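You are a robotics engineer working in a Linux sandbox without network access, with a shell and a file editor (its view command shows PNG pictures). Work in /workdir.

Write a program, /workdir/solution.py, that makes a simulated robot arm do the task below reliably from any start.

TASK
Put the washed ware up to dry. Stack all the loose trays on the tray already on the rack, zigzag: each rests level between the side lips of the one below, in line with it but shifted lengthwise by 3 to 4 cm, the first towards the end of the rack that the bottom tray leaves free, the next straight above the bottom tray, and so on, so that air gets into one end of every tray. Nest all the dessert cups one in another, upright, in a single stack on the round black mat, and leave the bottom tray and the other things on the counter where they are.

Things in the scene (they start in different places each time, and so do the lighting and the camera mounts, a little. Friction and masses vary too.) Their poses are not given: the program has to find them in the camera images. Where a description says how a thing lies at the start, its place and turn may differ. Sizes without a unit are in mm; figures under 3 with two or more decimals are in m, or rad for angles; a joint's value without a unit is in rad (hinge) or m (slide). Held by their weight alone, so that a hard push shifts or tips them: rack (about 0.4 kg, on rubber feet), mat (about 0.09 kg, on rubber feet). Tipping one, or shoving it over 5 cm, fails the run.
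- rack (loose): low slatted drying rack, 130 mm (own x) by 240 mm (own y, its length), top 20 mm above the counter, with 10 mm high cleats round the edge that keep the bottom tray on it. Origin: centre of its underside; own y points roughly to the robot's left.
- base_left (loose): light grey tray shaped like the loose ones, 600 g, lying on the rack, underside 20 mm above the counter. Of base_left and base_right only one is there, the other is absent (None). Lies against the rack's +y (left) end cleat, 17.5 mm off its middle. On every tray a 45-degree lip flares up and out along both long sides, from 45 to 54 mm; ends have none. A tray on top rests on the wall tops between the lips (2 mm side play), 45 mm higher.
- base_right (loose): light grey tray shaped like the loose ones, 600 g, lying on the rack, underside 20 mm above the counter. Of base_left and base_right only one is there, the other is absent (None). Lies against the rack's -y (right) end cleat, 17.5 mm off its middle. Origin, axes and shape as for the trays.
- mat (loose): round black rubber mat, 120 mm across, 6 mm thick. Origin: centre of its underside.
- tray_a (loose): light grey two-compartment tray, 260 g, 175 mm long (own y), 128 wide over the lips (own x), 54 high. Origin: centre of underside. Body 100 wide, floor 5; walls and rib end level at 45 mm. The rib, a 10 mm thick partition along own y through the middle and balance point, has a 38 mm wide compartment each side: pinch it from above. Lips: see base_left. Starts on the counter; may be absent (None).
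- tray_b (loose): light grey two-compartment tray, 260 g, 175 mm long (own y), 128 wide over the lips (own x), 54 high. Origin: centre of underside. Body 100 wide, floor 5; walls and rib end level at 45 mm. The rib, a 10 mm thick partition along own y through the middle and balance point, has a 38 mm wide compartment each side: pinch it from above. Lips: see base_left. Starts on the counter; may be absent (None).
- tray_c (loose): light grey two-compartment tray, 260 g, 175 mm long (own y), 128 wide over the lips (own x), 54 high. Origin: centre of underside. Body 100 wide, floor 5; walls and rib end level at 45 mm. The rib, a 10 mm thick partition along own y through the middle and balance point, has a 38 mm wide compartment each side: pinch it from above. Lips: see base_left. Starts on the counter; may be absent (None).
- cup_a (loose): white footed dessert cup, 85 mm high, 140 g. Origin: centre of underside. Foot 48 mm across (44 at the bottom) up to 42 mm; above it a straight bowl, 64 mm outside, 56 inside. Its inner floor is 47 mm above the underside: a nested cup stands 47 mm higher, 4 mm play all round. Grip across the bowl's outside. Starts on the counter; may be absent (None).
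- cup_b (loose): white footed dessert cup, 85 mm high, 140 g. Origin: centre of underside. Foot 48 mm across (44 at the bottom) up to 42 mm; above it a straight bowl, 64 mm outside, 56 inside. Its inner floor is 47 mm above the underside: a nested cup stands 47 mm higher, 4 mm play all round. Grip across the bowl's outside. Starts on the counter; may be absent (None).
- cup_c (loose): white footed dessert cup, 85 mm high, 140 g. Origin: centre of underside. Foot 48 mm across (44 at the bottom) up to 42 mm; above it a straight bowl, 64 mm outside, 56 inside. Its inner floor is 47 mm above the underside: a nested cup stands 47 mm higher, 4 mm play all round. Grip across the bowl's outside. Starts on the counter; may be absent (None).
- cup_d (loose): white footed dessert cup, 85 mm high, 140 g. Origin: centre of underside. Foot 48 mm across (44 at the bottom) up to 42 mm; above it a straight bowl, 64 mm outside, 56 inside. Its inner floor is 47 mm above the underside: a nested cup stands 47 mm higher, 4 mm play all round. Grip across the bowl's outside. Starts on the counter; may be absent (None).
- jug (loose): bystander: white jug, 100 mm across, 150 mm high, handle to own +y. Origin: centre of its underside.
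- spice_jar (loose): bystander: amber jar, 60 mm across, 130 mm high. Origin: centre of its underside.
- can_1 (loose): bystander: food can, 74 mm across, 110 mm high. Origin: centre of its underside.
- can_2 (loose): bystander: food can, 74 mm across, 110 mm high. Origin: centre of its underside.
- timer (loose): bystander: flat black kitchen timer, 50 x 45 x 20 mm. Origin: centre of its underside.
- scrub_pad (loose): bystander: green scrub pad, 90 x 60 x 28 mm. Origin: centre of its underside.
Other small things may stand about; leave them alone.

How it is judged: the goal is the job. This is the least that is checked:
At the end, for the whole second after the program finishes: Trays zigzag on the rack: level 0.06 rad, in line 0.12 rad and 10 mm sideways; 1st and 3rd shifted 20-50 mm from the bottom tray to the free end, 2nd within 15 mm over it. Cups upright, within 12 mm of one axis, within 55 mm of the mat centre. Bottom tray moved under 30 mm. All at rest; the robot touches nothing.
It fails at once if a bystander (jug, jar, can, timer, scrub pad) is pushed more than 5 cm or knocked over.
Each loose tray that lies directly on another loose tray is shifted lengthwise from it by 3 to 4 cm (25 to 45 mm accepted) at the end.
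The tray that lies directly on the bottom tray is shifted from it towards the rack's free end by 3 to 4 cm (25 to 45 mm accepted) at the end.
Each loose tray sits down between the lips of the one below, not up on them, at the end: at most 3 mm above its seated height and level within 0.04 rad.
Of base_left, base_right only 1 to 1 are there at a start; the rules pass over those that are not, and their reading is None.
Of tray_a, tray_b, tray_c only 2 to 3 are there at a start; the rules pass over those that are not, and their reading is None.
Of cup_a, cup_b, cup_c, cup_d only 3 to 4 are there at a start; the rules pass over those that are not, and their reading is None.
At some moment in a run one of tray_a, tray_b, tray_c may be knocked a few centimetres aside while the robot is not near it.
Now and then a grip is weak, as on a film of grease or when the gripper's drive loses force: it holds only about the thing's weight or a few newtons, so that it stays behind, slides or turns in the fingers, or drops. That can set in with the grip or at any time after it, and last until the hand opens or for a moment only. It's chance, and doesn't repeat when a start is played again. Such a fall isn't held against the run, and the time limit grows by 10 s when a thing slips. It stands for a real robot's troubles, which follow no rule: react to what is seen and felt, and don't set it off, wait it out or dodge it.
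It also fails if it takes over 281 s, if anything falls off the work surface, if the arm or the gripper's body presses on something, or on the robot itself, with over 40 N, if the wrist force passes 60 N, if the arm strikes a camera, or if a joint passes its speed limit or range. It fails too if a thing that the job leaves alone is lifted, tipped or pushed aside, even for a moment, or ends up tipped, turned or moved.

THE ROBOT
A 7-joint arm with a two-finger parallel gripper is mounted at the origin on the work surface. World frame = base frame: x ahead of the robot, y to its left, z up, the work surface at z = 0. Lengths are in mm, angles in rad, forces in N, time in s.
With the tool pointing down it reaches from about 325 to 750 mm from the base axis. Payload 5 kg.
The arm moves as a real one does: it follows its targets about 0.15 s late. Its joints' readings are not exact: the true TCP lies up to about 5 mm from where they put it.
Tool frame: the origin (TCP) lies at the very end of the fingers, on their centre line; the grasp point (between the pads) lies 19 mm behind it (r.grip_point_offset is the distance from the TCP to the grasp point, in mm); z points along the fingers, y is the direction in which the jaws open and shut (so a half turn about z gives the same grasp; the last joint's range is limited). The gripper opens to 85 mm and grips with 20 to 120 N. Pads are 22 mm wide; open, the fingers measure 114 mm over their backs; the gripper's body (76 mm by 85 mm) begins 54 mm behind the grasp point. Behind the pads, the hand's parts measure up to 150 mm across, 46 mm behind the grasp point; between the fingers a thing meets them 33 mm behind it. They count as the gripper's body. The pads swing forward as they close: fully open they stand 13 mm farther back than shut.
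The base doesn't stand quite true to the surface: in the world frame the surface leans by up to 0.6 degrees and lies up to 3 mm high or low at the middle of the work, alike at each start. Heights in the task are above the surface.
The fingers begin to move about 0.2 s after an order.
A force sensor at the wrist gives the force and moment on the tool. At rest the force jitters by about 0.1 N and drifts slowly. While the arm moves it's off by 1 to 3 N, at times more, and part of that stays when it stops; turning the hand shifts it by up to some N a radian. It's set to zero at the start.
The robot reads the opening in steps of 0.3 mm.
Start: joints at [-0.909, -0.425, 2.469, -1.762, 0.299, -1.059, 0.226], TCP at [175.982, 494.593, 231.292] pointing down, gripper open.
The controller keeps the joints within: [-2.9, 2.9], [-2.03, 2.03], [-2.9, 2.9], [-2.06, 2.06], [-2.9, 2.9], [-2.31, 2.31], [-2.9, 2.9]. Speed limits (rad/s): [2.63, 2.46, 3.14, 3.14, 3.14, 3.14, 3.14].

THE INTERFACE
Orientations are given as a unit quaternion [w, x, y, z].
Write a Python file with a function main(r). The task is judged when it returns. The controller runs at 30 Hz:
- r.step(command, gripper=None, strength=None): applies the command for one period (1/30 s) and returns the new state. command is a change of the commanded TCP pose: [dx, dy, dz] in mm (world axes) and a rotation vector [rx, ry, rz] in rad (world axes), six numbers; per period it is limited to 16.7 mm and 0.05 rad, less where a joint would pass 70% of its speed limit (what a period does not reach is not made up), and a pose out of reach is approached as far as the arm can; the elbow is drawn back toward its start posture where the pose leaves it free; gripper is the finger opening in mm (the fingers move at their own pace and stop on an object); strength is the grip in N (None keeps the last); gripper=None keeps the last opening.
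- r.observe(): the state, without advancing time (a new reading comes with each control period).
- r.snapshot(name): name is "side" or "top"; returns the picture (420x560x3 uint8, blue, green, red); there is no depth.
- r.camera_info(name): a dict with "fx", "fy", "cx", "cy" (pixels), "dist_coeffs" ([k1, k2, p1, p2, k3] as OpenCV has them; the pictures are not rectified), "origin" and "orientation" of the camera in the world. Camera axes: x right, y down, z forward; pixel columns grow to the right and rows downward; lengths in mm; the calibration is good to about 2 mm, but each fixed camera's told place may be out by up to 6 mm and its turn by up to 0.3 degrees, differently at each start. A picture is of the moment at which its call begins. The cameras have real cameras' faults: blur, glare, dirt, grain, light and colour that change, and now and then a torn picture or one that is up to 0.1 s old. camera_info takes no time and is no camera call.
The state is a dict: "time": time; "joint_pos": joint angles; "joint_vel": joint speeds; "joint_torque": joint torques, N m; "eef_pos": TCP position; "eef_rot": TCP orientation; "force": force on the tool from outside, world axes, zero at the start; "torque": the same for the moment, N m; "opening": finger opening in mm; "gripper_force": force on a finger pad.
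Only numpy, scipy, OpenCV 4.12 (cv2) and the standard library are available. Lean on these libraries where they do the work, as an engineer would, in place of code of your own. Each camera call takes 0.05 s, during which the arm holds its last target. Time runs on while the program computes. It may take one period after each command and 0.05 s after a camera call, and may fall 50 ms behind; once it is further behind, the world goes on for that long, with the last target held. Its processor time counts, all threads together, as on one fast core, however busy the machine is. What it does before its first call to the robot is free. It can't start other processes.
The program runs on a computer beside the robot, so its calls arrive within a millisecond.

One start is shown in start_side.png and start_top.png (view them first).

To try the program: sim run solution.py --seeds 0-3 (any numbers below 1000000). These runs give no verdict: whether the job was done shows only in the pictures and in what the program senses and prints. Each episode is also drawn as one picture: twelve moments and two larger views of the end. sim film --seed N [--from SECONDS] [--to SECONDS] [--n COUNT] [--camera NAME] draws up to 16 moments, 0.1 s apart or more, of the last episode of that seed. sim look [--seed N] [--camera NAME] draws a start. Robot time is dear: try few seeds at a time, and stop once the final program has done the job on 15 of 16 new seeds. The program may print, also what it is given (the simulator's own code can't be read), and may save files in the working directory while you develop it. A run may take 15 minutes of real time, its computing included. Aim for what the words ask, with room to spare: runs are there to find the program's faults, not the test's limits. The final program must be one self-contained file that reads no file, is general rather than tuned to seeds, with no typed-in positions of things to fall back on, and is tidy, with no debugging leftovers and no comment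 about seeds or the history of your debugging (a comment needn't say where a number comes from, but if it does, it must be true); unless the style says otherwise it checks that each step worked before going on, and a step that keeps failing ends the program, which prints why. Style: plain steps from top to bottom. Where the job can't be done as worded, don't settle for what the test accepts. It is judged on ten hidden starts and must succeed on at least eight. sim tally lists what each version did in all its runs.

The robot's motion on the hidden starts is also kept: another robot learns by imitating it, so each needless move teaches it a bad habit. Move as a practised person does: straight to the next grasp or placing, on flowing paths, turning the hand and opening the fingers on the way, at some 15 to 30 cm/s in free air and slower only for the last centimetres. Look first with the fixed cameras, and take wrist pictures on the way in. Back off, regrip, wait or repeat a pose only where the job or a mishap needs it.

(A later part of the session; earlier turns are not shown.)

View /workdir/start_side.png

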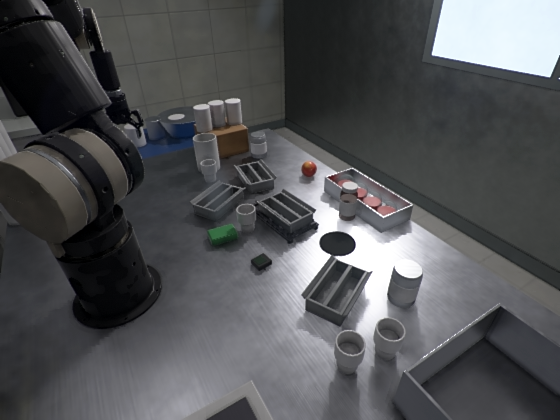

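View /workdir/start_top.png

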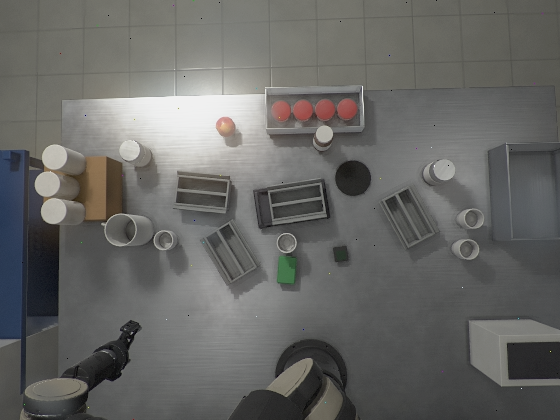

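```bash
cd /workdir && md5sum solution.py && sed -n 1,700p solution.py
```

```bash
cd /workdir && sed -n '700,1400p' solution.py | head -c 29000
```

```text
b05c24e238e83a291749baa4534bed6c  solution.py
"""Nest the dessert cups on the mat, then stack the trays zigzag on the rack.

Things are found by fitting their edges to the two cameras' pictures. Every sighting and every grip also goes into one
least-squares estimate of the cameras' and joints' errors, so the aim improves as the job goes on.

Units are mm, rad, N and s. A pose is (x, y, z, yaw, tilt about x, tilt about y).
"""
from collections import deque
from dataclasses import dataclass, field, replace
from itertools import product

import cv2
import numpy as np
from scipy import fft, ndimage
from scipy.spatial.transform import Rotation

cv2.setNumThreads(1)

DT = 1 / 30
AHEAD, LEFT, UP = np.eye(3)

# Round things: (radius, bottom, top) of each section, and the radius of the bore.
ROUND = {
    'cup': ([(23, 0, 42), (32, 42, 85)], 28),
    'can': ([(37, 0, 17), (37, 17, 78), (35.5, 78, 110)], 0),
    'jug': ([(50, 0, 150)], 46),
    'jar': ([(30, 0, 20), (30, 20, 80), (30, 80, 105), (27, 112, 130)], 0),
    'mat': ([(60, 0, 6)], 0),
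}
HEIGHT = {'tray': 54, **{kind: sections[-1][2] for kind, (sections, _) in ROUND.items()}}
MARK = {'tray': 45, 'cup': 65}          # height of the point that a picture pins down
SURE = {'tray': .68, 'cup': .4, 'mat': .7}      # edge score from which a thing counts as seen
GRIP_HEIGHT = {'tray': 18, 'cup': 45}   # TCP above the underside
GRIP_WIDTH = {'tray': 10, 'cup': 64}
OPENING = {'tray': 33, 'cup': 85}
FULL_SLIDE = {'tray': 25, 'cup': 36}    # how far a thing can slide down and still be between the pads
PITCH = {'tray': 45, 'cup': 47, 'mat': 6}   # how much higher the next thing stands on it
LYING_TILT = 1.34   # of a toppled cup, which rests on its foot and the lower edge of its bowl
RACK_TOP = 20
ZIGZAG = 35
GRIP_FORCE = 20     # light, so that a thing gives way in the fingers before the stiff arm presses hard
CLEARANCE = 30      # kept above whatever the hand or its load passes over
SENSOR = 152        # force sensor above the TCP
TIME_LIMIT = 265    # no move is begun after this


class Failure(Exception):
    """The job cannot go on."""


class Mishap(Exception):
    """A step went wrong and can be tried again."""


# ---------------------------------------------------------------- geometry

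def surface(p):
    """Height of the counter, which leans a little in the robot's frame."""
    return 1.7 + 0.0043 * (p[0] - 550) - 0.0015 * p[1]


def heading(angle):
    return np.array([np.cos(angle), np.sin(angle), 0.])


def azimuth(p):
    return np.arctan2(p[1], p[0])


def unit(v):
    return v / np.linalg.norm(v, axis=-1, keepdims=True)


def gap(a, b):
    """Horizontal distance."""
    return np.linalg.norm(a[..., :2] - b[..., :2], axis=-1)


def half_turns(angle):
    """The angle brought within +-pi/2: trays and grasps are the same after a half turn."""
    return (angle + np.pi / 2) % np.pi - np.pi / 2


def level(pos, yaw=0.):
    return np.r_[pos, yaw, 0., 0.]


def shifted(pose, by):
    return pose + np.r_[by, 0., 0., 0.]


def raised_to(pose, height):
    return shifted(pose, max(height - pose[2], 0) * UP)


def rotation(pose):
    zero = 0 * pose[..., :1]
    return (Rotation.from_rotvec(np.concatenate([pose[..., 4:], zero], -1))
            * Rotation.from_rotvec(np.concatenate([zero, zero, pose[..., 3:4]], -1)))


def pose_of(pos, turn, near_yaw):
    axis = turn.apply(UP)
    tilt = np.cross(UP, axis) / np.sinc(np.arccos(np.clip(axis[2], -1, 1)) / np.pi)
    yaw = (Rotation.from_rotvec(-tilt) * turn).as_rotvec()[2]
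    return np.r_[pos, near_yaw + (yaw - near_yaw + np.pi) % (2 * np.pi) - np.pi, tilt[:2]]


def slab(half_x, half_y, z):
    """Points over a level rectangle."""
    return np.array(list(product(np.linspace(-half_x, half_x, int(half_x / 14) + 2),
                                 np.linspace(-half_y, half_y, int(half_y / 14) + 2), [z])))


def hand_points(opening):
    """Points on fingers, knuckles, body and wrist. In the hand's frame z is up and the jaws move along y."""
    wrist = [arc(47, z, 0)[::7, :3] for z in range(110, 290, 35)] + [arc(85, z, 0)[::8, :3] for z in (290, 370)]
    return np.vstack([slab(13, opening / 2 + 15, 0), slab(19, 62 + opening * .15, 50), slab(30, 43, 70)] + wrist)


@dataclass(eq=False)
class Thing:
    kind: str
    pose: np.ndarray    # of the centre of the underside; a tray's length lies along its yaw
    score: float = 0.   # how well its edges fitted a picture
    shown: float = 0.   # share of its edges that were not hidden
    label: object = field(default_factory=object)   # the same for all sightings of one thing

    @property
    def pos(self):
        return self.pose[:3]

    @property
    def axes(self):
        return rotation(self.pose).as_matrix()

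    @property
    def mark(self):
        return self.pos + self.axes[:, 2] * MARK.get(self.kind, HEIGHT[self.kind])

    @property
    def tilt(self):
        return np.linalg.norm(self.pose[4:])

    @property
    def lying(self):
        return self.tilt > 1

    @property
    def on_counter(self):
        return abs(self.pos[2] - surface(self.pos)) < 3.5

    @property
    def radius(self):
        return 88 if self.kind == 'tray' else max(radius for radius, _, _ in ROUND[self.kind][0])

    @property
    def top(self):
        return self.pos[2] + HEIGHT[self.kind] * np.cos(self.tilt) + self.radius * np.sin(self.tilt)

    def moved(self, by, rotvec=np.zeros(3)):
        """A copy, turned about its mark and shifted."""
        turn = Rotation.from_rotvec(rotvec)
        pos = self.mark + turn.apply(self.pos - self.mark) + by
        return replace(self, pose=pose_of(pos, turn * rotation(self.pose), self.pose[3]))

    def underside(self):
        if self.kind == 'tray':
            return np.vstack([slab(88, 50, 0), slab(88, 64, 45)])
        return np.vstack([arc(radius, z, 0)[::3, :3] for radius, z, _ in ROUND[self.kind][0]])

    def room(self, other):
        """Horizontal distance to another thing."""
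        return other.distance(self.underside() @ self.axes.T + self.pos).min()

    def distance(self, points):
        """Horizontal distance from the points to the outline."""
        centre = self.pos + self.axes[:, 2] * HEIGHT[self.kind] / 2
        if self.kind != 'tray':
            return gap(points, centre) - self.radius - 20 * np.sin(self.tilt)
        d = points - centre
        along, across = np.abs(d @ heading(self.pose[3])), np.abs(d @ heading(self.pose[3] + np.pi / 2))
        return np.hypot(np.maximum(along - 88, 0), np.maximum(across - 64, 0))

    def contains(self, points):
        x, y, z = np.moveaxis((points - self.pos) @ self.axes, -1, 0)
        if self.kind == 'tray':
            lip = (z > 40) & (z < 56) & (np.abs(np.abs(y) - 57) < 7)
            return (np.abs(x) < 90) & (lip | (z > 0) & (z < 47) & (np.abs(y) < 52))
        return np.any([(x * x + y * y < (r - 1) ** 2) & (z > z0) & (z < z1) for r, z0, z1 in ROUND[self.kind][0]], 0)


# ---------------------------------------------------------------- edge models
# An edge is a row: point (3), tangent (3), sign (+1 brighter to its left, -1 to its right, 0 either).

def line(a, b, sign, spacing=6.):
    a, b = np.array(a, float), np.array(b, float)
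    n = max(2, int(np.linalg.norm(b - a) / spacing))
    return np.c_[a + np.outer((np.arange(n) + .5) / n, b - a), np.tile(unit(b - a), (n, 1)), np.full(n, sign)]


def arc(radius, z, sign, start=0., span=2 * np.pi):
    n = max(3, int(radius * span / 5))
    angles = start + (np.arange(n) + .5) / n * span
    c, s, zero = np.cos(angles), np.sin(angles), np.zeros(n)
    return np.c_[radius * c, radius * s, zero + z, -s, c, zero, zero + sign]


def placed(edges, pose):
    m = rotation(pose).as_matrix()
    return np.c_[edges[:, :3] @ m.T + pose[:3], edges[:, 3:6] @ m.T, edges[:, 6]]


def compartment(y0, y1):
    corners = [(-80.5, y0, 45), (80.5, y0, 45), (80.5, y1, 45), (-80.5, y1, 45)]
    return np.vstack([line(corners[i - 1], corners[i], -1, 7 if i % 2 else 3.5) for i in range(4)])


TRAY_EDGES = np.vstack([compartment(5, 43), compartment(-43, -5)])
# The dark rack as it shows round the bottom tray, with its free end towards +x.
RACK_EDGES = np.vstack([line((137, -60, 8), (137, 60, 8), -1), line((-103, 60, 8), (-103, -60, 8), -1),
                        line((100, -65, 5), (135, -65, 5), -1, 3), line((135, 65, 5), (100, 65, 5), -1, 3)])


def edges_of(thing, eye):
    """The thing's edges that face the point eye."""
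    own_eye = (eye - thing.pos) @ thing.axes
    if thing.kind == 'tray':
        near_end = line((87.5, -48, 45), (87.5, 48, 45), 1, 3.5)
        near_end[:, :6] *= np.tile([np.sign(own_eye[0])] * 2 + [1], 2)
        return placed(np.vstack([TRAY_EDGES] + [near_end] * bool(abs(own_eye[0]) > own_eye[2] / 2)), thing.pose)
    sections, bore = ROUND[thing.kind]
    bearing, distance = azimuth(own_eye), np.hypot(*own_eye[:2])
    radius, _, top = sections[-1]
    edges = [arc(radius + .5, top, 0)] + [arc(bore - 1, top, -1)] * (bore > 0)
    for radius, z0, z1 in sections * bool(distance > 150):
        half = np.arccos(radius / distance)
        edges.append(arc(radius, z0, 0, bearing - half, 2 * half))
        for side in (-half, half):
            foot = radius * heading(bearing + side)
            edges.append(line(foot + z0 * UP, foot + z1 * UP, 0, 5 * np.linalg.norm(own_eye) / distance))
    edges = placed(np.vstack(edges), thing.pose)
    return edges[~thing.contains(edges[:, None, :3] + np.arange(4, 100, 6.)[:, None] * unit(eye - thing.pos)).any(1)]


# ---------------------------------------------------------------- pictures

CELL = 3.
GRID = np.stack(np.meshgrid(np.arange(150, 870, CELL), np.arange(-720, 720, CELL), [0.], indexing='ij'), -1)[:, :, 0]
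WORK_AREA = (GRID[..., 0] > 220) & (GRID[..., 0] < 830) & (np.abs(GRID[..., 1]) < 690)


def kernel(edges, power=1):
    """Spectrum of level edges on the grid; with power 2 it ignores which side is brighter."""
    image = np.zeros(GRID.shape[:2], np.complex64)
    normal = (1j * (edges[:, 3] + 1j * edges[:, 4]) * edges[:, 6]) ** power / len(edges)
    cell, part = np.divmod(edges[:, :2] / CELL, 1)
    for corner in np.ndindex(2, 2):
        np.add.at(image, tuple((cell.astype(int) + corner).T), normal * np.abs(1 - part - corner).prod(1))
    return np.conj(fft.fft2(image))


YAWS = np.arange(48) * np.pi / 48
TRAY_KERNELS = np.array([kernel(placed(TRAY_EDGES, level(np.zeros(3), yaw))) for yaw in YAWS])


class View:
    """A picture, with the camera that took it and what is known to stand in its way."""

    def __init__(self, name, info, frames, correction, balls, things):
        self.name, self.info, self.balls, self.things = name, info, balls, things
        self.correct(correction)
        self.focal, self.centre = np.array([info['fx'], info['fy']]), np.array([info['cx'], info['cy']])
        self.distortion = info['dist_coeffs']
        greys = [cv2.cvtColor(frame, cv2.COLOR_BGR2GRAY) for frame in frames]
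        grey = greys[0] if len(greys) == 1 else np.sort(greys, axis=0)[len(greys) // 2]
        around = np.array([[1, 1, 1], [1, 0, 1], [1, 1, 1]], np.uint8)
        grey = np.clip(grey, cv2.subtract(cv2.erode(grey, around), 8), cv2.add(cv2.dilate(grey, around), 8))
        self.log = cv2.log(grey.astype(np.float32) + 25)
        self.gradient = cv2.merge([cv2.Scharr(self.log, -1, *d, scale=1 / 32) for d in ((1, 0), (0, 1))])

    def correct(self, correction):
        """Allow for the error in the camera's told place (mm) and turn (mrad)."""
        self.correction, self.eye = correction, self.info['origin'] - correction[:3]
        self.axes = (Rotation.from_rotvec(-correction[3:] / 1000)
                     * Rotation.from_quat(self.info['orientation'], scalar_first=True)).as_matrix()

    def project(self, points):
        c = (points - self.eye) @ self.axes
        x = c[..., :2] / c[..., 2:]
        r2 = (x * x).sum(-1, keepdims=True)
        k1, k2, p1, p2, k3 = self.distortion
        p = np.array([p2, p1])
        return (x * (1 + r2 * (k1 + r2 * (k2 + r2 * k3)) + 2 * (x @ p)[..., None]) + p * r2) * self.focal + self.centre

    def image_plane(self, point):
        """The level and the upright direction across the line of sight to a point."""
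        sideways = heading(azimuth(point - self.eye) + np.pi / 2)
        return np.array([sideways, np.cross(unit(point - self.eye), sideways)])

    def sees(self, points, owner):
        """Which points of the owner are not behind the arm or another thing."""
        lengths = np.linalg.norm(points - self.eye, axis=1, keepdims=True)
        rays, centres = (points - self.eye) / lengths, self.balls[:, :3] - self.eye
        along = np.minimum(rays @ centres.T, lengths)
        clear = ((centres ** 2).sum(1) - 2 * along * (rays @ centres.T) + along ** 2 > self.balls[:, 3] ** 2).all(1)
        sight = points[:, None] - rays[:, None] * np.geomspace(4, 330, 36)[:, None]
        for other in self.things:
            if other.label is not owner.label and gap(sight[::8], other.pos).min() < other.radius + 50:
                clear &= ~other.contains(sight).any(1)
        return clear

    def scorer(self, edges, motions=()):
        """A function that scores the edges for many small shifts along the motions at once."""
        points, sign = edges[:, :3], edges[:, 6].astype(np.float32)
        pixels = self.project(points)
        tx, ty = unit(self.project(points + edges[:, 3:6]) - pixels).T.astype(np.float32)
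        flow = np.array([self.project(points + motion) - pixels for motion in motions]).reshape(-1, pixels.size)

        def scores(shifts, faint):
            at = (pixels.ravel() + shifts @ flow).astype(np.float32).reshape(len(shifts), -1, 2)
            mode = cv2.INTER_CUBIC if len(shifts) < 100 else cv2.INTER_LINEAR
            gx, gy = cv2.split(cv2.remap(self.gradient, at, None, mode))
            across, along = gx * ty - gy * tx, gx * tx + gy * ty
            match = across * sign + (np.abs(across) - np.abs(along)) * (sign == 0)
            return (match / np.sqrt(gx * gx + gy * gy + faint ** 2)).mean(1)
        return scores

    def contrast(self, centre, radius):
        """How much brighter a level disc is than its surroundings, as the logarithm of the ratio."""
        rings = [self.project(arc(share * radius, 0, 0)[:, :3] + centre) for share in (.25, .5, .75, .95, 1.7)]
        *inside, outside = [cv2.remap(self.log, np.float32([ring]), None, cv2.INTER_LINEAR) for ring in rings]
        return np.hstack(inside).mean() - np.median(outside)

    def correlate(self, height, kernels, power=1):
        """How well level edges at this height fit at each place of the grid."""
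        pixels = cv2.resize(self.project(GRID[1::3, 1::3] + height * UP).astype(np.float32), None, fx=3, fy=3)
        plan = cv2.remap(self.log, pixels, None, cv2.INTER_CUBIC, borderMode=cv2.BORDER_REPLICATE)
        g = (cv2.Scharr(plan, -1, 0, 1) + 1j * cv2.Scharr(plan, -1, 1, 0)) / 32
        g = (g / np.sqrt(np.abs(g) ** 2 + .02 ** 2)) ** power
< truncated lines 342-409 >
...uesses, key=lambda g: -g.score):
        pixel = top.project(guess.mark)
        if guess.shown > .4 and all(gap(pixel, p) > 12 for p in tried) and (
                guess.pos[2] > 60 or all(gap(pixel, p) > 2 for p in known)):
            tried.append(pixel)
            tray = fit_askew(top, side, guess)
            if tray.score > .72 and all(np.linalg.norm(tray.pos - other.pos) > 30 for other in top.things):
                trays.append(tray)
            if len(tried) == 4 or trays and trays[-1].score > .85:
                break
    best = max(trays, key=lambda tray: tray.score, default=None)
    return replace(best, pose=level(best.pos, best.pose[3])) if best and best.tilt < .07 else best


def fit_askew(top, side, guess):
    """The full pose of a tray that the top picture shows roughly as the guess."""
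    along, across, _ = guess.axes.T
    ray = sight_line(top, guess)
    above = [fit([top], guess.moved(0, pitch * across + roll * along), [(along, 14), (across, 5)], [(UP, .035)])
             for pitch, roll in product(np.arange(-4, 5) * .2, np.arange(-2, 3) * .24)]
    both = []
    for tray in sorted(above, key=lambda t: -t.score)[:20]:
        for height in (30, 100):
            seen = fit([side], tray.moved(ray * (height - tray.pos[2])), [(ray, 36)], [(across, .1), (along, .12)])
            both.append(replace(seen, score=seen.score * min(1, 2 * seen.shown) + tray.score))
    freedom = [(along, 2.3), (across, 2.3), (ray, 2.3)], [(along, .035), (across, .035), (UP, .035)]
    best = max((fit([top, side], tray, *freedom) for tray in sorted(both, key=lambda t: -t.score)[:4]),
               key=lambda t: t.score)
    return fit([top, side], best, *freedom)


def find_round(kind, top, side):
    """Candidates for an upright round thing on the counter, scored in both pictures."""
    sections, bore = ROUND[kind]
    radius, _, height = sections[-1]
    rims = [(arc(radius + .5, 0, 1), 2)] + [(arc(bore - 1, 0, -1), 1)] * (bore > 0)
    above, beside = (np.mean([view.correlate(height, kernel(rim, power), power) for rim, power in rims], 0)
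                     for view in (top, side))
    found = []
    for guess in peaks(kind, above + ndimage.maximum_filter(beside, 3), 25):
        both = fit([top, side], guess, [(AHEAD, 5), (LEFT, 5)])
        seen, from_side = fit_level(top, both, 1.2), fit_level(side, both, 1.2).score
        seen.score = (seen.score + from_side + guess.score / 2) / 3
        if kind == 'cup' and from_side < .37:       # from above, any dark spot looks like the inside of a cup
            seen.score -= np.clip(-top.contrast(seen.pos + height * UP, radius) - .15, 0, .15)
        found.append(seen)
    return found


def find_stray_cup(top, side):
    """The clearest upright cup on the counter that is not yet known, or None."""
    return max((cup for cup in find_round('cup', top, side) if cup.score > .5 and cup.shown > .8
                and all(other.distance(cup.pos) > 20 for other in top.things if other.kind != 'mat')),
               key=lambda cup: cup.score, default=None)


def find_lying_cup(top, side):
    """The clearest cup that lies on its side, on the counter or on top of a tray, or None."""
    corners = [(-42, -22, 0), (0, -24, 0), (0, -32, 0), (43, -32, 0), (43, 32, 0), (0, 32, 0), (0, 24, 0), (-42, 22, 0)]
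    outline = np.vstack([line(corners[i - 1], corners[i], 1, 4) for i in range(len(corners))])
    kernels = np.array([kernel(placed(outline, level(np.zeros(3), 2 * yaw))) for yaw in YAWS])
    found = []
    for guess, half_turn in product(peaks('cup', top.correlate(32, kernels), 12, 32), (0, np.pi)):
        cup = Thing('cup', np.r_[guess.pos, 0, LYING_TILT * heading(2 * guess.pose[3] + half_turn + np.pi / 2)[:2]])
        cup = fit([top], cup.moved(-42 * cup.axes[:, 2]), [(AHEAD, 7), (LEFT, 7)], [(UP, .14)])
        under = [other for other in top.things if other.distance(guess.pos) < 0]
        if cup.shown > .7 and all(other.kind in ('tray', 'mat') for other in under):
            ray, lift = sight_line(top, cup), max([other.top - surface(cup.pos) for other in under], default=0)
            beside = fit([side], cup.moved(lift / 2 * ray), [(ray, lift / 2 + 3), (side.image_plane(cup.mark)[0], 2.3)])
            cup = cup.moved(np.clip((beside.pos - cup.pos)[2], 0, lift) * ray)
            found.append(replace(cup, score=(guess.score + cup.score + beside.score) / 3))
    return max((cup for cup in found if cup.score > .52), key=lambda cup: cup.score, default=None)


def find_trays_and_mat(top):
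    """The bottom tray, with its yaw towards the rack's free end, the loose trays and the mat."""
    trays = find_level_trays(top)
    if not 3 <= len(trays) <= 4:
        raise Failure(f'found {len(trays)} trays, not 3 or 4')
    racked = [fit_level(top, tray.moved(RACK_TOP * sight_line(top, tray))) for tray in trays]
    ways = [replace(tray, pose=tray.pose + [0, 0, 0, turn, 0, 0]) for tray in racked for turn in (0, np.pi)]
    base = max(ways, key=lambda tray: top.scorer(placed(RACK_EDGES, tray.pose))(np.zeros((1, 0)), .05)[0])
    mat = fit_level(top, peaks('mat', top.correlate(HEIGHT['mat'], kernel(arc(60, 0, -1))), 1)[0])
    if mat.score < SURE['mat']:
        raise Failure('could not find the mat')
    return base, [tray for tray in trays if tray.label is not base.label], mat


def find_tall_things(top, side):
    """The cups, and what has to be steered clear of. They look alike, so each place goes to the kind it fits best."""
    wanted, found = {'jug': 1, 'cup': 4, 'can': 2, 'jar': 1}, []
    for thing in sorted((t for kind in wanted for t in find_round(kind, top, side)), key=lambda t: -t.score):
        free = all(other.distance(thing.pos) > 22 for other in top.things + found)
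        optional = thing.kind == 'cup' and wanted['cup'] == 1
        if free and wanted[thing.kind] and thing.score > (.43 if optional else .33):
            wanted[thing.kind] -= 1
            found.append(thing)
    if wanted['cup'] > 1:
        raise Failure('found fewer than three cups')
    return found


# ---------------------------------------------------------------- calibration

class Calibration:
    """Least squares for the errors of both cameras and of the joints, and for the places of the ware.

    A point is a pair: a constant, and a dict from unknowns to the matrices that they are multiplied by.
    """

    def __init__(self):
        self.columns, self.equations, self.solution = {}, [], np.zeros(0)
        self.places, self.sightings = {}, set()
        for camera in ('top', 'side'):
            self.unknown(np.zeros(6), [3, 3, 3, 2.5, 2.5, 2.5], camera)     # shift in mm, turn in mrad
        self.unknown(np.zeros(7), [.0025] * 7, 'joints')

    def __getitem__(self, key):
        return self.solution[self.columns[key]]

    def unknown(self, guess, spread, key=None):
        key, n = key or len(self.columns), len(self.solution)
        self.columns[key] = slice(n, n + len(guess))
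        self.solution = np.r_[self.solution, guess]
        weights = np.diag(1 / np.array(spread, float))
        self.equations.append(({key: weights}, weights @ guess))
        return key

    def equate(self, a, b, weights):
        """Two points agree along the rows of the weights, each a direction over the doubt in it."""
        terms = {key: weights @ m for key, m in a[1].items()} | {key: -weights @ m for key, m in b[1].items()}
        self.equations.append((terms, weights @ (b[0] - a[0])))

    def rest(self, thing, spread=(30, 30, 1)):
        """The thing has come to rest at a new place."""
        self.places[thing] = self.unknown(thing.pos, spread)

    def resting(self, thing):
        return np.zeros(3), {self.places[thing]: np.eye(3)}

    def saw(self, view, seen, point, upright_doubt):
        """The view shows the point as the origin of the seen thing."""
        effect = np.c_[np.eye(3), -np.cross(np.eye(3), seen.mark - view.eye) / 1000]
        self.equate((seen.pos + effect @ view.correction, {view.name: -effect}), point,
                    view.image_plane(seen.mark) / [[.7], [upright_doubt]])

    def saw_resting(self, view, seen, thing):
        """Counts once for each camera and place, as further pictures repeat the same errors."""
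        if (view.name, self.places[thing]) not in self.sightings:
            self.sightings.add((view.name, self.places[thing]))
            vague = view.name == 'side' and thing.kind == 'cup' and seen.shown < .9
            self.saw(view, seen, self.resting(thing), 5 if vague else 1)

    def solve(self):
        values = np.concatenate([value for _, value in self.equations])
        matrix, row = np.zeros((len(values), len(self.solution))), 0
        for terms, value in self.equations:
            for key, m in terms.items():
                matrix[row:row + len(value), self.columns[key]] = m
            row += len(value)
        trust = np.ones(len(values))
        for _ in range(4):
            self.solution = np.linalg.solve(matrix.T * trust @ matrix, matrix.T * trust @ values)
            trust = 1 / (1 + ((matrix @ self.solution - values) / 3) ** 2)
        for thing, key in self.places.items():
            thing.pose = np.r_[self[key], thing.pose[3:]]


# ---------------------------------------------------------------- the arm

JOINT_AXES = np.array([UP, LEFT, UP, -LEFT, UP, -LEFT, UP])
LINKS = np.array([362.65 * UP, 110.5 * LEFT, 421.18 * UP, -95.67 * LEFT, 340.23 * UP, -69.2 * LEFT, 372.91 * UP])
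ELBOW_LIMIT = -2.06
POINT_DOWN = Rotation.from_rotvec(np.pi * AHEAD)
METRIC = np.array([1, 1, 1, 100, 350, 350])     # path length per unit of each part of a pose


def kinematics(joints):
    """The ends of the links, and the Jacobian of the hand's place and turn."""
    frame, ends, axes = np.eye(3), [np.zeros(3)], []
    for axis, link, m in zip(JOINT_AXES, LINKS, Rotation.from_rotvec(JOINT_AXES * joints[:, None]).as_matrix()):
        axes.append(frame @ axis)
        frame = frame @ m
        ends.append(ends[-1] + frame @ link)
    ends = np.array(ends)
    return ends, np.c_[np.cross(axes, ends[-1] - ends[:-1]), axes].T


def joint_change(joints, twist, before=np.zeros(6)):
    """The joints' move for a small move of the hand, made after another. A folded elbow makes the arm swing instead."""
    jacobian = kinematics(joints)[1]
    inverse = np.linalg.pinv(jacobian)
    if joints[3] + inverse[3] @ before < ELBOW_LIMIT and inverse[3] @ twist < 0:
        inverse = np.linalg.pinv(jacobian * (np.arange(7) != 3))
    return inverse @ twist


class Arm:
    """Leads the hand along smooth paths, allowing for the errors of the joints' readings."""

    def __init__(self, r):
        self.r = r
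        self.joint_errors, self.correction = np.zeros(7), np.zeros(3)
        self.opening = None
        self.forces = deque(maxlen=8)
        self.read(r.observe())
        self.goal = self.pose_near(0.)
        self.recent = deque([self.goal] * 6, 6)
        self.sent = deque([self.goal] * 10, 10)

    def read(self, state):
        self.state = state
        self.forces.append(np.r_[state['force'], state['torque'] * 1000])
        self.turn = Rotation.from_quat(state['eef_rot'], scalar_first=True) * POINT_DOWN
        self.ends, jacobian = kinematics(state['joint_pos'])
        self.jacobian = jacobian[:3]

    @property
    def pos(self):
        return self.state['eef_pos'] + self.jacobian @ self.joint_errors

    def pose_near(self, yaw):
        return pose_of(self.pos, self.turn, yaw)

    def balls(self):
        """Balls (x, y, z, radius) that cover the arm and the hand."""
        e, half = self.ends, self.state['opening'] / 2

        def hand(y, z):
            return self.pos + self.turn.apply([0, y, z])

        rods = [(e[0], e[1], 105), (e[1], e[2], 120), (e[2], e[3], 95), (e[3], e[4], 110), (e[4], e[5], 80),
                (e[5], e[6], 82), (e[6], hand(0, 108), 47)]
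        for side in (1, -1):
            rods += [(hand(side * (half + 7), 14), hand(side * (half + 7), 50), 16),
                     (hand(side * (half + 12), 58), hand(side * 48, 90), 24)]
        return np.vstack([np.c_[np.linspace(a, b, n), np.full(n, radius)] for a, b, radius in rods
                          for n in [int(np.linalg.norm(b - a) / radius * 1.5) + 2]])

    def step(self, goal=None, trim=True):
        """One control period towards the goal. Trimming makes up for what the controller fell short of."""
        if goal is not None:
            self.goal = goal
        self.recent.append(self.goal)
        self.correction += .2 * (self.jacobian @ self.joint_errors - self.correction)
        target, before = shifted(np.mean(self.recent, 0), -self.correction), self.sent[-1]
        move, twist = (target - before)[:3], (rotation(target) * rotation(before).inv()).as_rotvec()
        if trim:
            due = self.sent[-5]
            behind, askew = due[:3] - self.state['eef_pos'], (rotation(due) * self.turn.inv()).as_rotvec()
            slow = np.linalg.norm((target - self.sent[0]) * METRIC) < 35
            gain = .06 if slow else .04 * (np.linalg.norm(behind) > 12)
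            move, twist = move + gain * behind, twist + gain * askew
        self.sent.append(target)
        self.read(self.r.step(np.r_[move, twist], gripper=self.opening, strength=GRIP_FORCE))

    def wait(self, seconds, trim=True):
        for _ in range(round(seconds / DT)):
            self.step(trim=trim)

    def wait_for_fingers(self, ordered_at):
        """Wait until the fingers have had time to start and have stopped again."""
        before = None
        while self.state['time'] < ordered_at + 1.2:
            if self.state['time'] > ordered_at + .3 and before is not None and abs(self.state['opening'] - before) < 1:
                break
            before = self.state['opening']
            self.step(trim=False)

    def halt(self):
        """Hold the hand where it is."""
        self.goal = np.r_[self.state['eef_pos'] + self.correction, self.recent[2][3:]]
        self.recent.extend([self.goal] * 6)
        self.step(trim=False)

    def stop(self, lowest):
        """Come smoothly to rest, without sinking any further and at least this high; yields after each period."""
        velocity = self.recent[-1] - self.recent[-2]
        velocity[2] = max(velocity[2], 0)
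        self.recent.extend([raised_to(pose, self.pos[2]) for pose in self.recent])
        for share in np.maximum(np.arange(5, -9, -1) / 6, 0):
            self.step(raised_to(self.goal + share * velocity, lowest))
            yield

    def speed(self):
        return np.linalg.norm((self.recent[-1] - self.recent[-2])[:3]) / DT

    def follow(self, path, last=15.):
        """Go along a dense path, ending at the last speed; yields after each period."""
        steps = np.diff(path, axis=0)
        length = np.linalg.norm(steps * METRIC, axis=1) + 1e-6
        bend = np.linalg.norm(np.gradient(steps[:, :3] / length[:, None], axis=0), axis=1) / length
        s = np.cumsum(length)
```

```text
        s = np.cumsum(length)
        speed = np.min([np.full(len(s), 300.), np.sqrt(900 / (bend + 1e-9)), last + (s[-1] - s) / .35,
                        1.2 * length / (np.linalg.norm(steps[:, 3:], axis=1) + 1e-9)], axis=0)
        speed[0] = min(speed[0], 50)
        speed = np.sqrt((speed ** 2 + 2 * 600 * np.abs(s - s[:, None])).min(1))
        times = np.r_[0, np.cumsum(length / speed)]

        def pose_at(t):
            return np.array([np.interp(t, times, part) for part in path.T])

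        t, pace = 0., 1.
        while t < times[-1] - DT / 2:
            pace = np.clip(self.pace((pose_at(t + .25) - pose_at(t)) / .25), pace - .12, pace + .05)
            t += pace * DT
            self.step(pose_at(t))
            yield

    def pace(self, velocity):
        """The share of a velocity that the joints can make."""
        twist = np.r_[velocity[:3], velocity[4:], velocity[3]]
        rates = joint_change(self.state['joint_pos'], twist, np.r_[self.goal[:3] - self.pos, 0, 0, 0] + .2 * twist)
        return np.clip(1.5 / (np.abs(rates).max() + 1e-9), .2, 1)

    def go(self, path):
        for _ in self.follow(path):
            pass
        self.wait(.3)

    def lower(self, target, axis, speed_at, beyond=0., each_period=lambda: None):
        """Come down the axis to the target. Stops at a touch and returns its force and moment, else None."""
        height = (self.goal - target)[:3] @ axis
        aside, speed = self.goal - shifted(target, height * axis), self.speed()
        unloaded = np.median(self.forces, 0)
        while height > -beyond:
            each_period()
            speed = min(speed + 300 * DT, speed_at(height))
            height, aside = max(height - speed * DT, -beyond), aside * .8
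            lately = np.median(self.forces, 0)
            self.step(shifted(target + aside, height * axis))
            if (self.forces[-1] - lately)[:3] @ axis > 3 + speed / 40 or (self.forces[-1] - unloaded)[:3] @ axis > 7:
                self.halt()
                return max(self.forces[-1] - lately, self.forces[-2] - lately, key=lambda f: f[:3] @ axis)
        return None

    def wrist_angle(self, pos, yaw):
        """Roughly the last joint's angle for a pose."""
        return azimuth(pos) - yaw + .7

    def wrist_allows(self, pos, yaw):
        return abs(self.wrist_angle(pos, yaw)) < 2.2

    def nearest_yaw(self, pos, yaw):
        """Of the yaws half a turn apart, the one in the wrist's range that needs the least turning."""
        now = self.wrist_angle(self.goal, self.goal[3])
        options = [y for y in yaw + np.arange(-4, 5) * np.pi if self.wrist_allows(pos, y)]
        return min(options, key=lambda y: abs(self.wrist_angle(pos, y) - now))

    def can_lean(self, pose):
        """Whether elbow and wrist stay bent and off their limits all the way to a pose with a leaning hand."""
        joints, path = self.state['joint_pos'], np.linspace(self.goal, pose, 40)
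        turns = rotation(path)
        for twist in np.c_[np.diff(path[:, :3], axis=0), (turns[1:] * turns[:-1].inv()).as_rotvec()]:
            joints = joints + joint_change(joints, twist)
            if (np.abs(joints[3:]) < [.35, 0, .25, 0]).any() or (np.abs(joints[4:]) > [2.2, 2.1, 2.4]).any():
                return False
        return True

    def leans_back(self):
        """Whether the shoulder is in its start posture, in which the first joint cannot turn far enough right."""
        return self.state['joint_pos'][1] < 0 and self.state['joint_pos'][2] > 1.9


def rounded(corners, blur=16.):
    """A dense path through the corners, with the corners rounded."""
    corners = np.array(corners)
    s = np.r_[0, np.cumsum(np.linalg.norm(np.diff(corners, axis=0) * METRIC, axis=1))]
    dense = np.array([np.interp(np.linspace(0, s[-1], int(s[-1] / 3) + 4), s, part) for part in corners.T]).T
    padded = np.pad(dense, ((60, 60), (0, 0)), 'reflect', reflect_type='odd')
    return ndimage.gaussian_filter1d(padded, blur / 3, axis=0)[60:-60]


def route(start, end, rise, fall, body, obstacles):
    """Corners of a path that rises, takes the body's points over all obstacles, turning on the way, and falls."""
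    u = np.linspace(0, 1, 60)[:, None]
    straight = start + u * (end - start)
    radii = np.linspace(np.hypot(*start[:2]), np.hypot(*end[:2]), len(u))
    bearings = np.linspace(azimuth(start), azimuth(end), len(u))
    around = np.c_[radii * np.cos(bearings), radii * np.sin(bearings), straight[:, 2:]]
    for share in np.linspace(0, 1, 11):     # bow outwards no more than it takes to keep off the base
        track = straight + share * (around - straight)
        if np.hypot(track[:, 0], track[:, 1]).min() >= min(radii[0], radii[-1], 510) - 1:
            break
    points = body @ rotation(track).as_matrix().transpose(0, 2, 1) + track[:, None, :3] * [1, 1, 0]
    below = np.full(points.shape[:2], 30.)      # the low things on the counter
    for thing in obstacles:
        below = np.maximum(below, (thing.distance(points) < 20) * thing.top)
    need = np.maximum((below + CLEARANCE - points[..., 2]).max(1), np.linspace(start[2] + rise, end[2] + fall, len(u)))
    hull = [0]
    while hull[-1] < len(need) - 1:
        slopes = (need[hull[-1] + 1:] - need[hull[-1]]) / np.arange(1, len(need) - hull[-1])
        hull.append(len(need) - 1 - slopes[::-1].argmax())
    track[:, 2] = np.interp(np.arange(len(need)), hull, need[hull])
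    return np.vstack([start, track, end])


def arch(start, end):
    """A high arc near the base, on which the shoulder swings forward. From then on all the counter is in reach."""
    way = np.sign(azimuth(end) - azimuth(start))
    first = azimuth(start) + way * np.clip(abs(azimuth(end) - azimuth(start)) / 2, .25, .45)
    return [start, level(425 * heading(first) + 380 * UP, start[3]),
            level(540 * heading(first + way * .4) + 280 * UP, start[3])]


# ---------------------------------------------------------------- the job

@dataclass
class Grip:
    """A thing in the fingers."""
    thing: Thing
    taken_from: np.ndarray      # the thing's pose before it was lifted
    free_above: float           # the height read for the hand from which the thing hangs free
    offset: object              # the calibration's unknown for the thing's origin in the hand's frame
    swing: float = 0.           # the thing's turn about the jaws' axis
    doubt: float = 0.           # how much lower the thing may hang than the offset says
    pad_force: float = None     # steady for as long as the thing stays put

    @property
    def leaning(self):
        """Whether the hand has to lean too far to set the thing on its pile."""
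        return abs(self.swing) > .4


class Job:
    """What is where, and the steps that move the ware."""

    def __init__(self, r):
        self.r, self.arm, self.calibration = r, Arm(r), Calibration()
        self.things, self.grip = [], None
        top, side = self.look('top', 5), self.look('side', 5)
        base, trays, mat = find_trays_and_mat(top)
        self.enter([base, mat] + trays, top, side, 16)
        self.enter(find_tall_things(top, side), top, side, 5)
        self.piles = {'tray': [base], 'cup': [mat]}
        self.loose, self.lost = trays + [thing for thing in self.things if thing.kind == 'cup'], []
        self.homes = [replace(thing) for thing in self.loose]
        # With the jaws along the side camera's line of sight, it sees best what the jaws do not centre.
        self.cup_yaw = azimuth(mat.pos - side.eye) + np.pi / 2

    def enter(self, things, top, side, reach):
        """Add things found in the top picture, and bring the two cameras into line on them."""
        self.things += things
        for thing in things:
            self.calibration.rest(thing)
            self.calibration.saw_resting(top, thing, thing)
            seen = fit_level(side, thing, reach)
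            if seen.score > SURE.get(thing.kind, 1):
                self.calibration.saw_resting(side, seen, thing)
        self.recalibrate()
        for view in (top, side):
            view.correct(self.calibration[view.name])

    @property
    def held(self):
        return self.grip and self.grip.thing

    @property
    def free_end(self):
        return heading(self.piles['tray'][0].pose[3])

    def remaining(self, kind):
        return [thing for thing in self.loose + self.lost + [self.held] if thing and thing.kind == kind]

    # ---- checking that things are where they should be

    def look(self, camera, frames=1):
        if self.held:
            self.held.pose = self.pose_in_hand()
        return View(camera, self.r.camera_info(camera), [self.r.snapshot(camera) for _ in range(frames)],
                    self.calibration[camera], self.arm.balls(), self.things)

    def recalibrate(self):
        self.calibration.solve()
        self.arm.joint_errors = self.calibration['joints']

    def in_place(self, thing, view):
        """Whether the view shows the thing where it should be; None if it cannot tell."""
        seen = fit_level(view, thing)
        off = np.abs(view.image_plane(thing.mark) @ (seen.pos - thing.pos))
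        clear = seen.shown > (.25 if thing.kind == 'tray' and view.name == 'top' else .6)
        if thing.kind == 'tray' and seen.score < .9:    # its long edges still fit if it has slid lengthwise
            slid = fit_level(view, thing, 7, 45)
            if slid.score > seen.score + .13:
                return False if clear else None
        if seen.score > SURE[thing.kind] and off[0] < 5 and off[1] < (5 if view.name == 'top' else 10):
            if seen.shown > .4 and thing in self.calibration.places:
                self.calibration.saw_resting(view, seen, thing)
            return True
        faint = .25 < seen.score < .55 if thing.kind == 'cup' else view.name == 'side' and .45 < seen.score < .75
        return False if clear and not faint else None

    def missing(self, things, views):
        """The things that one view shows gone and no other shows in place. A second picture has to agree."""
        gone = []
        for thing in things:
            doubters = []
            for view in views:
                verdict = self.in_place(thing, view)
                if verdict:
                    break
                doubters += [view.name] * (verdict is False)
            else:
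                if doubters and self.in_place(thing, self.look(doubters[0], 3)) is False:
                    gone.append(thing)
        return gone

    def review(self, top, side):
        """Check all the ware at rest. What has moved is found again in the same pictures, or else marked as lost."""
        trays, cups = self.piles['tray'], self.piles['cup']
        for thing in self.missing(self.loose + trays[1:], [top, side]):
            self.lose(thing)
            self.find_nearby(thing, top, side)
        while len(cups) > 1 and self.missing(cups[-1:], [top, side]) and not self.track(cups[-1], top, 12):
            self.lose(cups[-1])
        if len(trays) == 1 and not self.lost:
            self.track(trays[0], top, 36)
        self.recalibrate()
        askew = [tray for layer, tray in enumerate(trays) if layer and not self.on_seat(tray, layer)]
        if askew:
            self.lose(askew[0])

    def track(self, thing, top, reach):
        """Allow for a pile having been nudged. Returns whether its top thing is seen within reach."""
        seen = fit_level(top, thing, 12, reach)
        found = seen.score > SURE[thing.kind] + .17 and seen.shown > .6
        if found and gap(seen.pos, thing.pos) > 2:
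            thing.pose = seen.pose
            self.calibration.rest(thing, (1, 1, 1))
        return found

    def on_seat(self, tray, layer):
        off = tray.pos - self.seat('tray', layer)[:3]
        return abs(off @ self.free_end) < 5 and abs(off @ np.cross(UP, self.free_end)) < 4.5

    # ---- finding things again

    def lose(self, thing):
        """The thing, and whatever stands on it, has to be found again."""
        pile = self.piles[thing.kind]
        layer = pile.index(thing) if thing in pile else len(pile)
        for gone in pile[layer:] or [thing] * (thing not in self.lost):
            self.lost.append(gone)
            self.things.remove(gone)
            self.calibration.places.pop(gone, None)
        del pile[layer:]
        self.loose = [other for other in self.loose if other is not thing]

    def adopt(self, thing, seen, among):
        """If something was seen, it is the lost thing, which joins the list. Returns whether that is so."""
        if seen:
            self.lost.remove(thing)
            self.things.append(thing)
            among.append(thing)
            thing.pose = seen.pose
            self.calibration.rest(thing, (1, 1, 1))
        return bool(seen)

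    def search(self, thing):
        """Find a lost thing: from where the hand is if that will do, else with the arm swung out of the way."""
        if thing.on_counter and self.find_nearby(thing, self.look('top', 3), self.look('side', 3)):
            return
        last, now = azimuth(thing.pos), azimuth(self.arm.goal)
        for bearing in sorted(np.clip([last + .75, last - .75], -1., 1.2),
                              key=lambda b: (abs(b - last) < .6, abs(b - now) - b / 3)):
            yaw = self.arm.goal[3] + bearing - azimuth(self.arm.goal)
            self.arm.go(self.path(level(560 * heading(bearing) + 240 * UP, yaw), 60, 0))
            top, side = self.look('top', 3), self.look('side', 3)
            found = self.find_seated(thing, top, side) or self.find_anywhere(thing, top, side)
            self.review(top, side)
            if found:
                return
        raise Failure(f'a {thing.kind} is lost, or lies where it cannot be gripped')

    def find_nearby(self, thing, top, side):
        """Whether the lost thing stands on the counter near where it stood, beyond doubt."""
        if not thing.on_counter:
            return False
        if thing.kind == 'cup':
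            seen = find_stray_cup(top, side) or (thing if self.in_place(thing, side) else None)
        else:
            seen = next((tray for view in (top, side) for tray in find_level_trays(view)
                         if tray.score > .85 and tray.shown > .7 and gap(tray.pos, thing.pos) < 130
                         and all(other.distance(tray.pos) > 30 for other in self.things)), None)
        return self.adopt(thing, seen, self.loose)

    def find_seated(self, thing, top, side):
        """Whether the lost thing sits properly on its pile after all."""
        pile, seated = self.piles[thing.kind], replace(thing, pose=self.seat(thing.kind))
        play = 20 if pile[-1].kind == 'mat' else 4.5
        above = fit_level(top, seated, play + 2)
        beside = fit_level(side, above, 5)
        sure = above.score > SURE[thing.kind] + .15 and beside.score > SURE[thing.kind] - .05
        proper = gap(above.pos, seated.pos) < play and gap(above.pos, beside.pos) < 6
        return sure and proper and self.adopt(thing, above, pile)

    def find_anywhere(self, thing, top, side):
        """Whether the lost thing is seen anywhere, in a pose in which it can be gripped."""
        if thing.kind == 'tray':
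            return self.adopt(thing, find_stray_tray(top, side), self.loose)
        return self.adopt(thing, find_stray_cup(top, side) or find_lying_cup(top, side), self.loose)

    # ---- planning

    def seat(self, kind, layer=None):
        """The pose for a layer of a pile, by default the next."""
        pile = self.piles[kind]
        layer = layer or len(pile)
        below = pile[layer - 1]
        if kind == 'cup':
            return level(below.pos + PITCH[below.kind] * UP, self.cup_yaw)
        return level(below.pos + PITCH[kind] * UP - (-1) ** layer * ZIGZAG * self.free_end, pile[0].pose[3])

    def blocks_seat(self, thing):
        seated = Thing(thing.kind, self.seat(thing.kind))
        return thing.top > seated.pos[2] - 5 and seated.room(thing) < 5

    def free_place(self):
        """A pose for the held thing: at a clear place where such things stood, with room for the hand."""
        arm, thing = self.arm, self.held
        others = [other for other in self.things + self.lost if other is not thing]
        homes = [home for home in self.homes if home.kind == thing.kind]
        if thing.kind == 'cup':
            here = Thing('cup', self.grip.taken_from).mark
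            homes.append(Thing('cup', level([*here[:2], surface(here)])))
        turns = np.arange(-2 * np.pi, 2 * np.pi, np.pi / 12 if thing.kind == 'cup' else np.pi)
        options = []
        for home in homes:
            room = min(10, *map(home.room, others))
            for yaw in home.pose[3] + turns[arm.wrist_allows(home.pos, home.pose[3] + turns)]:
                hand = self.hand_pose_for(level(home.pos, yaw))
                way = np.linalg.norm((hand - arm.goal) * METRIC)
                options.append((2 * room + self.hand_room(hand, thing) - way / 30, hand, level(home.pos, yaw)))
        for _, hand, pose in sorted(options, key=lambda option: -option[0]):
            if not self.grip.leaning or arm.can_lean(hand):
                return pose
        raise Failure('there is no place to stand the cup up')

    def next_of(self, kind):
        """The thing to move next: first whatever is in the way of the pile, from the top, else the nearest."""
        ready = [thing for thing in self.loose if thing.kind == kind]
        in_the_way = [thing for thing in ready if self.blocks_seat(thing)]
        if in_the_way:
            return max(in_the_way, key=lambda thing: thing.mark[2])
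        if self.arm.leans_back():       # the arc that swings the shoulder comes down best far out and to the right
            ready = [thing for thing in ready if np.hypot(*thing.pos[:2]) > 520 and thing.pos[1] < 0] or ready
        return min(ready, key=lambda thing: gap(thing.pos, self.arm.goal))

    def path(self, end, rise, fall):
        body = hand_points(GRIP_WIDTH[self.held.kind] if self.held else 85)
        if self.held:
            own = Rotation.from_rotvec(self.grip.swing * LEFT).apply(self.held.underside())
            body = np.vstack([body, own + self.calibration[self.grip.offset] - self.grip.doubt * UP])
        obstacles = [thing for thing in self.things + self.lost if thing is not self.held]
        if not self.arm.leans_back():
            return rounded(route(self.arm.goal, end, rise, fall, body, obstacles))
        over = arch(raised_to(self.arm.goal, 230), end)
        onward = rounded(route(over[-1], end, 0, fall, body, obstacles))
        return rounded(np.vstack([self.arm.goal, rounded(over + [onward[20]], 40), onward[21:]]))

    def hand_room(self, pose, thing):
        """The room, up to 28 mm, that the open hand has at a pose."""
        points = rotation(pose).apply(hand_points(OPENING[thing.kind]) + 8 * UP) + pose[:3]
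        return min(np.min(other.distance(points), where=points[:, 2] < other.top + 12, initial=28)
                   for other in self.things if other is not thing)

    def grasp_pose(self, thing):
        """Where the hand takes the thing. A cup allows any yaw: clear of its neighbours, with little turning."""
        arm, pos = self.arm, thing.pos + thing.axes[:, 2] * GRIP_HEIGHT[thing.kind]
        if thing.kind == 'tray':
            return np.r_[pos, arm.nearest_yaw(pos, thing.pose[3]), thing.pose[4:]]
        if thing.lying:
            return self.leaning_grasp(thing)
        before = arm.wrist_angle(arm.goal, arm.goal[3])
        after = arm.wrist_angle(self.seat('cup'), self.cup_yaw)

        def merit(pose):
            wrist = arm.wrist_angle(pos, pose[3])
            return self.hand_room(pose, thing) - 3 * abs(wrist - before) - 3 * abs(half_turns(wrist - after))

        return max((level(pos, arm.nearest_yaw(pos, yaw)) for yaw in YAWS[::2]), key=merit)

    def leaning_grasp(self, cup):
        """Leaning towards the mouth of a lying cup, the hand can stand it up by leaning the other way."""
        axis = cup.axes[:, 2]
        across, yaws = heading(azimuth(axis) + np.pi / 2), azimuth(axis) + np.arange(-2, 3) * np.pi
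        poses = [np.r_[cup.pos + 68 * axis - Rotation.from_rotvec(lean * across).apply(19 * UP), yaw, lean * across[:2]]
                 for yaw in yaws[self.arm.wrist_allows(cup.pos, yaws)] for lean in np.arange(.1, .75, .1)]
        for pose in sorted(poses, key=lambda p: -min(self.hand_room(p, cup), 12) - 10 * np.hypot(*p[4:])):
            if self.arm.can_lean(pose):
                return pose
        raise Failure('a cup has rolled out of reach')

    # ---- the thing in the hand

    def point_in_hand(self):
        return self.arm.state['eef_pos'], {'joints': self.arm.jacobian, self.grip.offset: self.arm.turn.as_matrix()}

    def pose_in_hand(self):
        return pose_of(self.arm.pos + self.arm.turn.apply(self.calibration[self.grip.offset]),
                       self.arm.turn * Rotation.from_rotvec(self.grip.swing * LEFT), self.arm.goal[3])

    def hand_pose_for(self, pose):
        """Where the hand has to be for the held thing to have a level pose."""
        turn = rotation(pose) * Rotation.from_rotvec(-self.grip.swing * LEFT)
        return pose_of(pose[:3] - turn.apply(self.calibration[self.grip.offset]), turn, pose[3])

    def feel_grip(self):
        """Stop at once if the thing leaves the fingers, or slides in them, which eases the force on the pads."""
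        arm, grip, thing = self.arm, self.grip, self.held
        pad_force = arm.state['gripper_force']
        at_source = gap(arm.pos, grip.taken_from) < 30
        if pad_force < .3 or arm.state['opening'] < GRIP_WIDTH[thing.kind] * .8 - 3:
            fallen = level([*arm.pos[:2], surface(arm.pos) + 10], arm.goal[3])      # perhaps on top of something
            thing.pose = grip.taken_from if at_source else fallen
            self.grip, arm.opening = None, OPENING[thing.kind]
            self.lose(thing)
            list(arm.stop(arm.pos[2] + 15))
            raise Mishap(f'the {thing.kind} slipped out of the fingers')
        if grip.pad_force is None:
            grip.pad_force = pad_force if arm.state['eef_pos'][2] > grip.free_above else None
        elif pad_force < min(grip.pad_force - 1.3, GRIP_FORCE) and grip.doubt < FULL_SLIDE[thing.kind]:
            grip.doubt = FULL_SLIDE[thing.kind]
            lifting = at_source and arm.goal[2] > arm.pos[2]    # finish the lift, in case the thing stays behind
            for _ in arm.stop(grip.free_above + 48 if lifting else arm.pos[2]):
                self.feel_grip()
            self.remeasure_grip()
            raise Mishap(f'the {thing.kind} slid in the fingers')
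        elif abs(pad_force - grip.pad_force) > 1.5:
            grip.doubt = max(grip.doubt, 5.)

    def see_grip(self, view):
        """Refine where the thing lies in the fingers."""
        thing = self.held
        seen = fit([view], thing, list(zip(view.image_plane(thing.mark), (8, 5))))
        if seen.score > SURE[thing.kind]:
            self.calibration.saw(view, seen, self.point_in_hand(), 6)
            self.recalibrate()

    def remeasure_grip(self):
        """With the arm at rest, see how far the thing has slid down and swung between the pads."""
        view, arm, grip, thing = self.look('side', 3), self.arm, self.grip, self.held
        _, jaws, up = arm.turn.as_matrix().T
        reach = FULL_SLIDE[thing.kind] / 2
        midway = thing.moved(-reach * up)
        pads = arm.pos + 15 * up - midway.mark

        def swung(angle):
            guess = midway.moved(pads - Rotation.from_rotvec(angle * jaws).apply(pads), angle * jaws)
            return fit([view], guess, [(view.image_plane(guess.mark)[0], 2.3), (up, reach + 2)]), angle

        seen, angle = max(map(swung, np.arange(-6, 7) * .06), key=lambda fitted: fitted[0].score - abs(fitted[1]) / 2)
        grip.pad_force = arm.state['gripper_force']
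        if seen.score > SURE[thing.kind] * .9:
            offset = arm.turn.inv().apply(seen.pos - arm.pos) * [1, 0, 1]
            grip.offset, grip.swing, grip.doubt = self.calibration.unknown(offset, [3, .4, 2]), grip.swing + angle, 4.

    # ---- the steps

    def reach_for(self, thing):
        """Bring the open fingers down round a cup's bowl or a tray's rib."""
        arm, grasp = self.arm, self.grasp_pose(thing)
        axis, start = rotation(grasp).apply(UP), arm.goal
        for _ in arm.follow(self.path(shifted(grasp, 70 * axis), 50 * (gap(start, grasp) > 60), 15), last=85):
            if gap(arm.goal, start) > 40 or gap(arm.goal, grasp) < 20:
                arm.opening = OPENING[thing.kind]
        if thing.kind == 'tray' and self.missing([thing], [self.look('side')]):
            arm.wait(.3)
            self.lose(thing)
            raise Mishap('the tray has moved')
        touch = arm.lower(grasp, axis, lambda height: np.interp(height, [0, 8, 36, 50], [12, 42, 42, 85]))
        if touch is not None:
            self.finger_met(thing, touch)

    def finger_met(self, thing, touch):
        """A finger on a cup's rim tells to which side the cup stands; anything else is looked for anew."""
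        arm = self.arm
        along, jaws, up = arm.turn.as_matrix().T
        if thing.kind == 'cup' and not thing.lying:
            beside = arm.state['eef_pos'] + 12 * np.sign(touch[3:] @ along) * jaws, {'joints': arm.jacobian}
            self.calibration.equate(beside, self.calibration.resting(thing), jaws[None] / 1.2)
            self.recalibrate()
        else:
            self.lose(thing)
        arm.go(rounded([arm.goal, shifted(arm.goal, 40 * up)]))
        raise Mishap(f'a finger met the {thing.kind}')

    def take(self, thing):
        """Close the fingers on the thing, and use the pause to check the rest of the ware."""
        arm, layers = self.arm, len(self.piles[thing.kind])
        arm.wait(.1)
        arm.opening, ordered_at = 0, arm.state['time']
        arm.wait(.13)
        top = self.look('top')
        arm.wait_for_fingers(ordered_at)
        if abs(arm.state['opening'] - GRIP_WIDTH[thing.kind]) > 5:
            self.open_hand(thing.kind)
            self.lose(thing)
            raise Mishap(f'the fingers did not close on the {thing.kind}')
        offset, axis = rotation(arm.goal).inv().apply([thing.pos - arm.goal[:3], thing.axes[:, 2]])
        self.grip = Grip(thing, thing.pose, arm.state['eef_pos'][2] + 1, self.calibration.unknown(offset, [10, .4, 6]),
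                         swing=np.arctan2(axis[0], axis[2]), doubt=0. if thing.on_counter else 6.)
        self.loose.remove(thing)
        self.calibration.equate(self.point_in_hand(), self.calibration.resting(thing), arm.turn.as_matrix().T[::2] / .8)
        del self.calibration.places[thing]
        side = self.look('side')
        seen = fit([side], thing, list(zip(side.image_plane(thing.mark), (10, 7))))
        if seen.score > SURE[thing.kind] + .05:
            self.calibration.saw(side, seen, self.point_in_hand(), 3 if thing.kind == 'cup' else 1.2)
        self.review(top, side)
        if len(self.piles[thing.kind]) < layers:
            self.let_go(self.loose, self.pose_in_hand())
            raise Mishap(f'the pile of {thing.kind}s has been disturbed')

    def carry(self, destination, below=None):
        """Take the held thing to just above its destination. Both that and the hand's pose returned are functions."""
        arm = self.arm
        hover = (below.top - destination()[2] if below else 0) + 16 + self.grip.doubt
        unchecked = below in self.piles['tray'][1:]

        def target():
            return self.hand_pose_for(destination())

        if gap(arm.goal, target()) < 3 and abs(arm.goal - target())[3:].max() < .03:
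            return target
        rise = min(max(self.grip.free_above + 40 - arm.goal[2], 0), 40)
        for _ in arm.follow(self.path(shifted(target(), hover * UP), rise, 26), last=50):
            self.feel_grip()
            if unchecked and gap(arm.pos, below.pos) < 180:     # a last look before the load hides the pile
                unchecked = False
                if self.missing([below], [self.look('top')]):
                    self.lose(below)
                    raise Mishap('the pile of trays has been disturbed')
        self.see_grip(self.look('side'))
        return target

    def set_down(self, target):
        """Lower the held thing until it stands, moving off any rim or lip that it catches on.

        Returns whether the touch tells the height of the place.
        """
        arm, grip, nudge, caught_at = self.arm, self.grip, np.zeros(3), 0.

        def speed_at(height):
            free = min(height - grip.doubt, abs(height - caught_at)) - 1.5
            return np.clip(free / .33, 7 if grip.doubt else 4, 65)

        for _ in range(5):
            touch = arm.lower(shifted(target(), nudge), UP, speed_at, 7 if grip.doubt else 4, self.feel_grip)
            if touch is not None and grip.doubt == FULL_SLIDE[self.held.kind]:
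```

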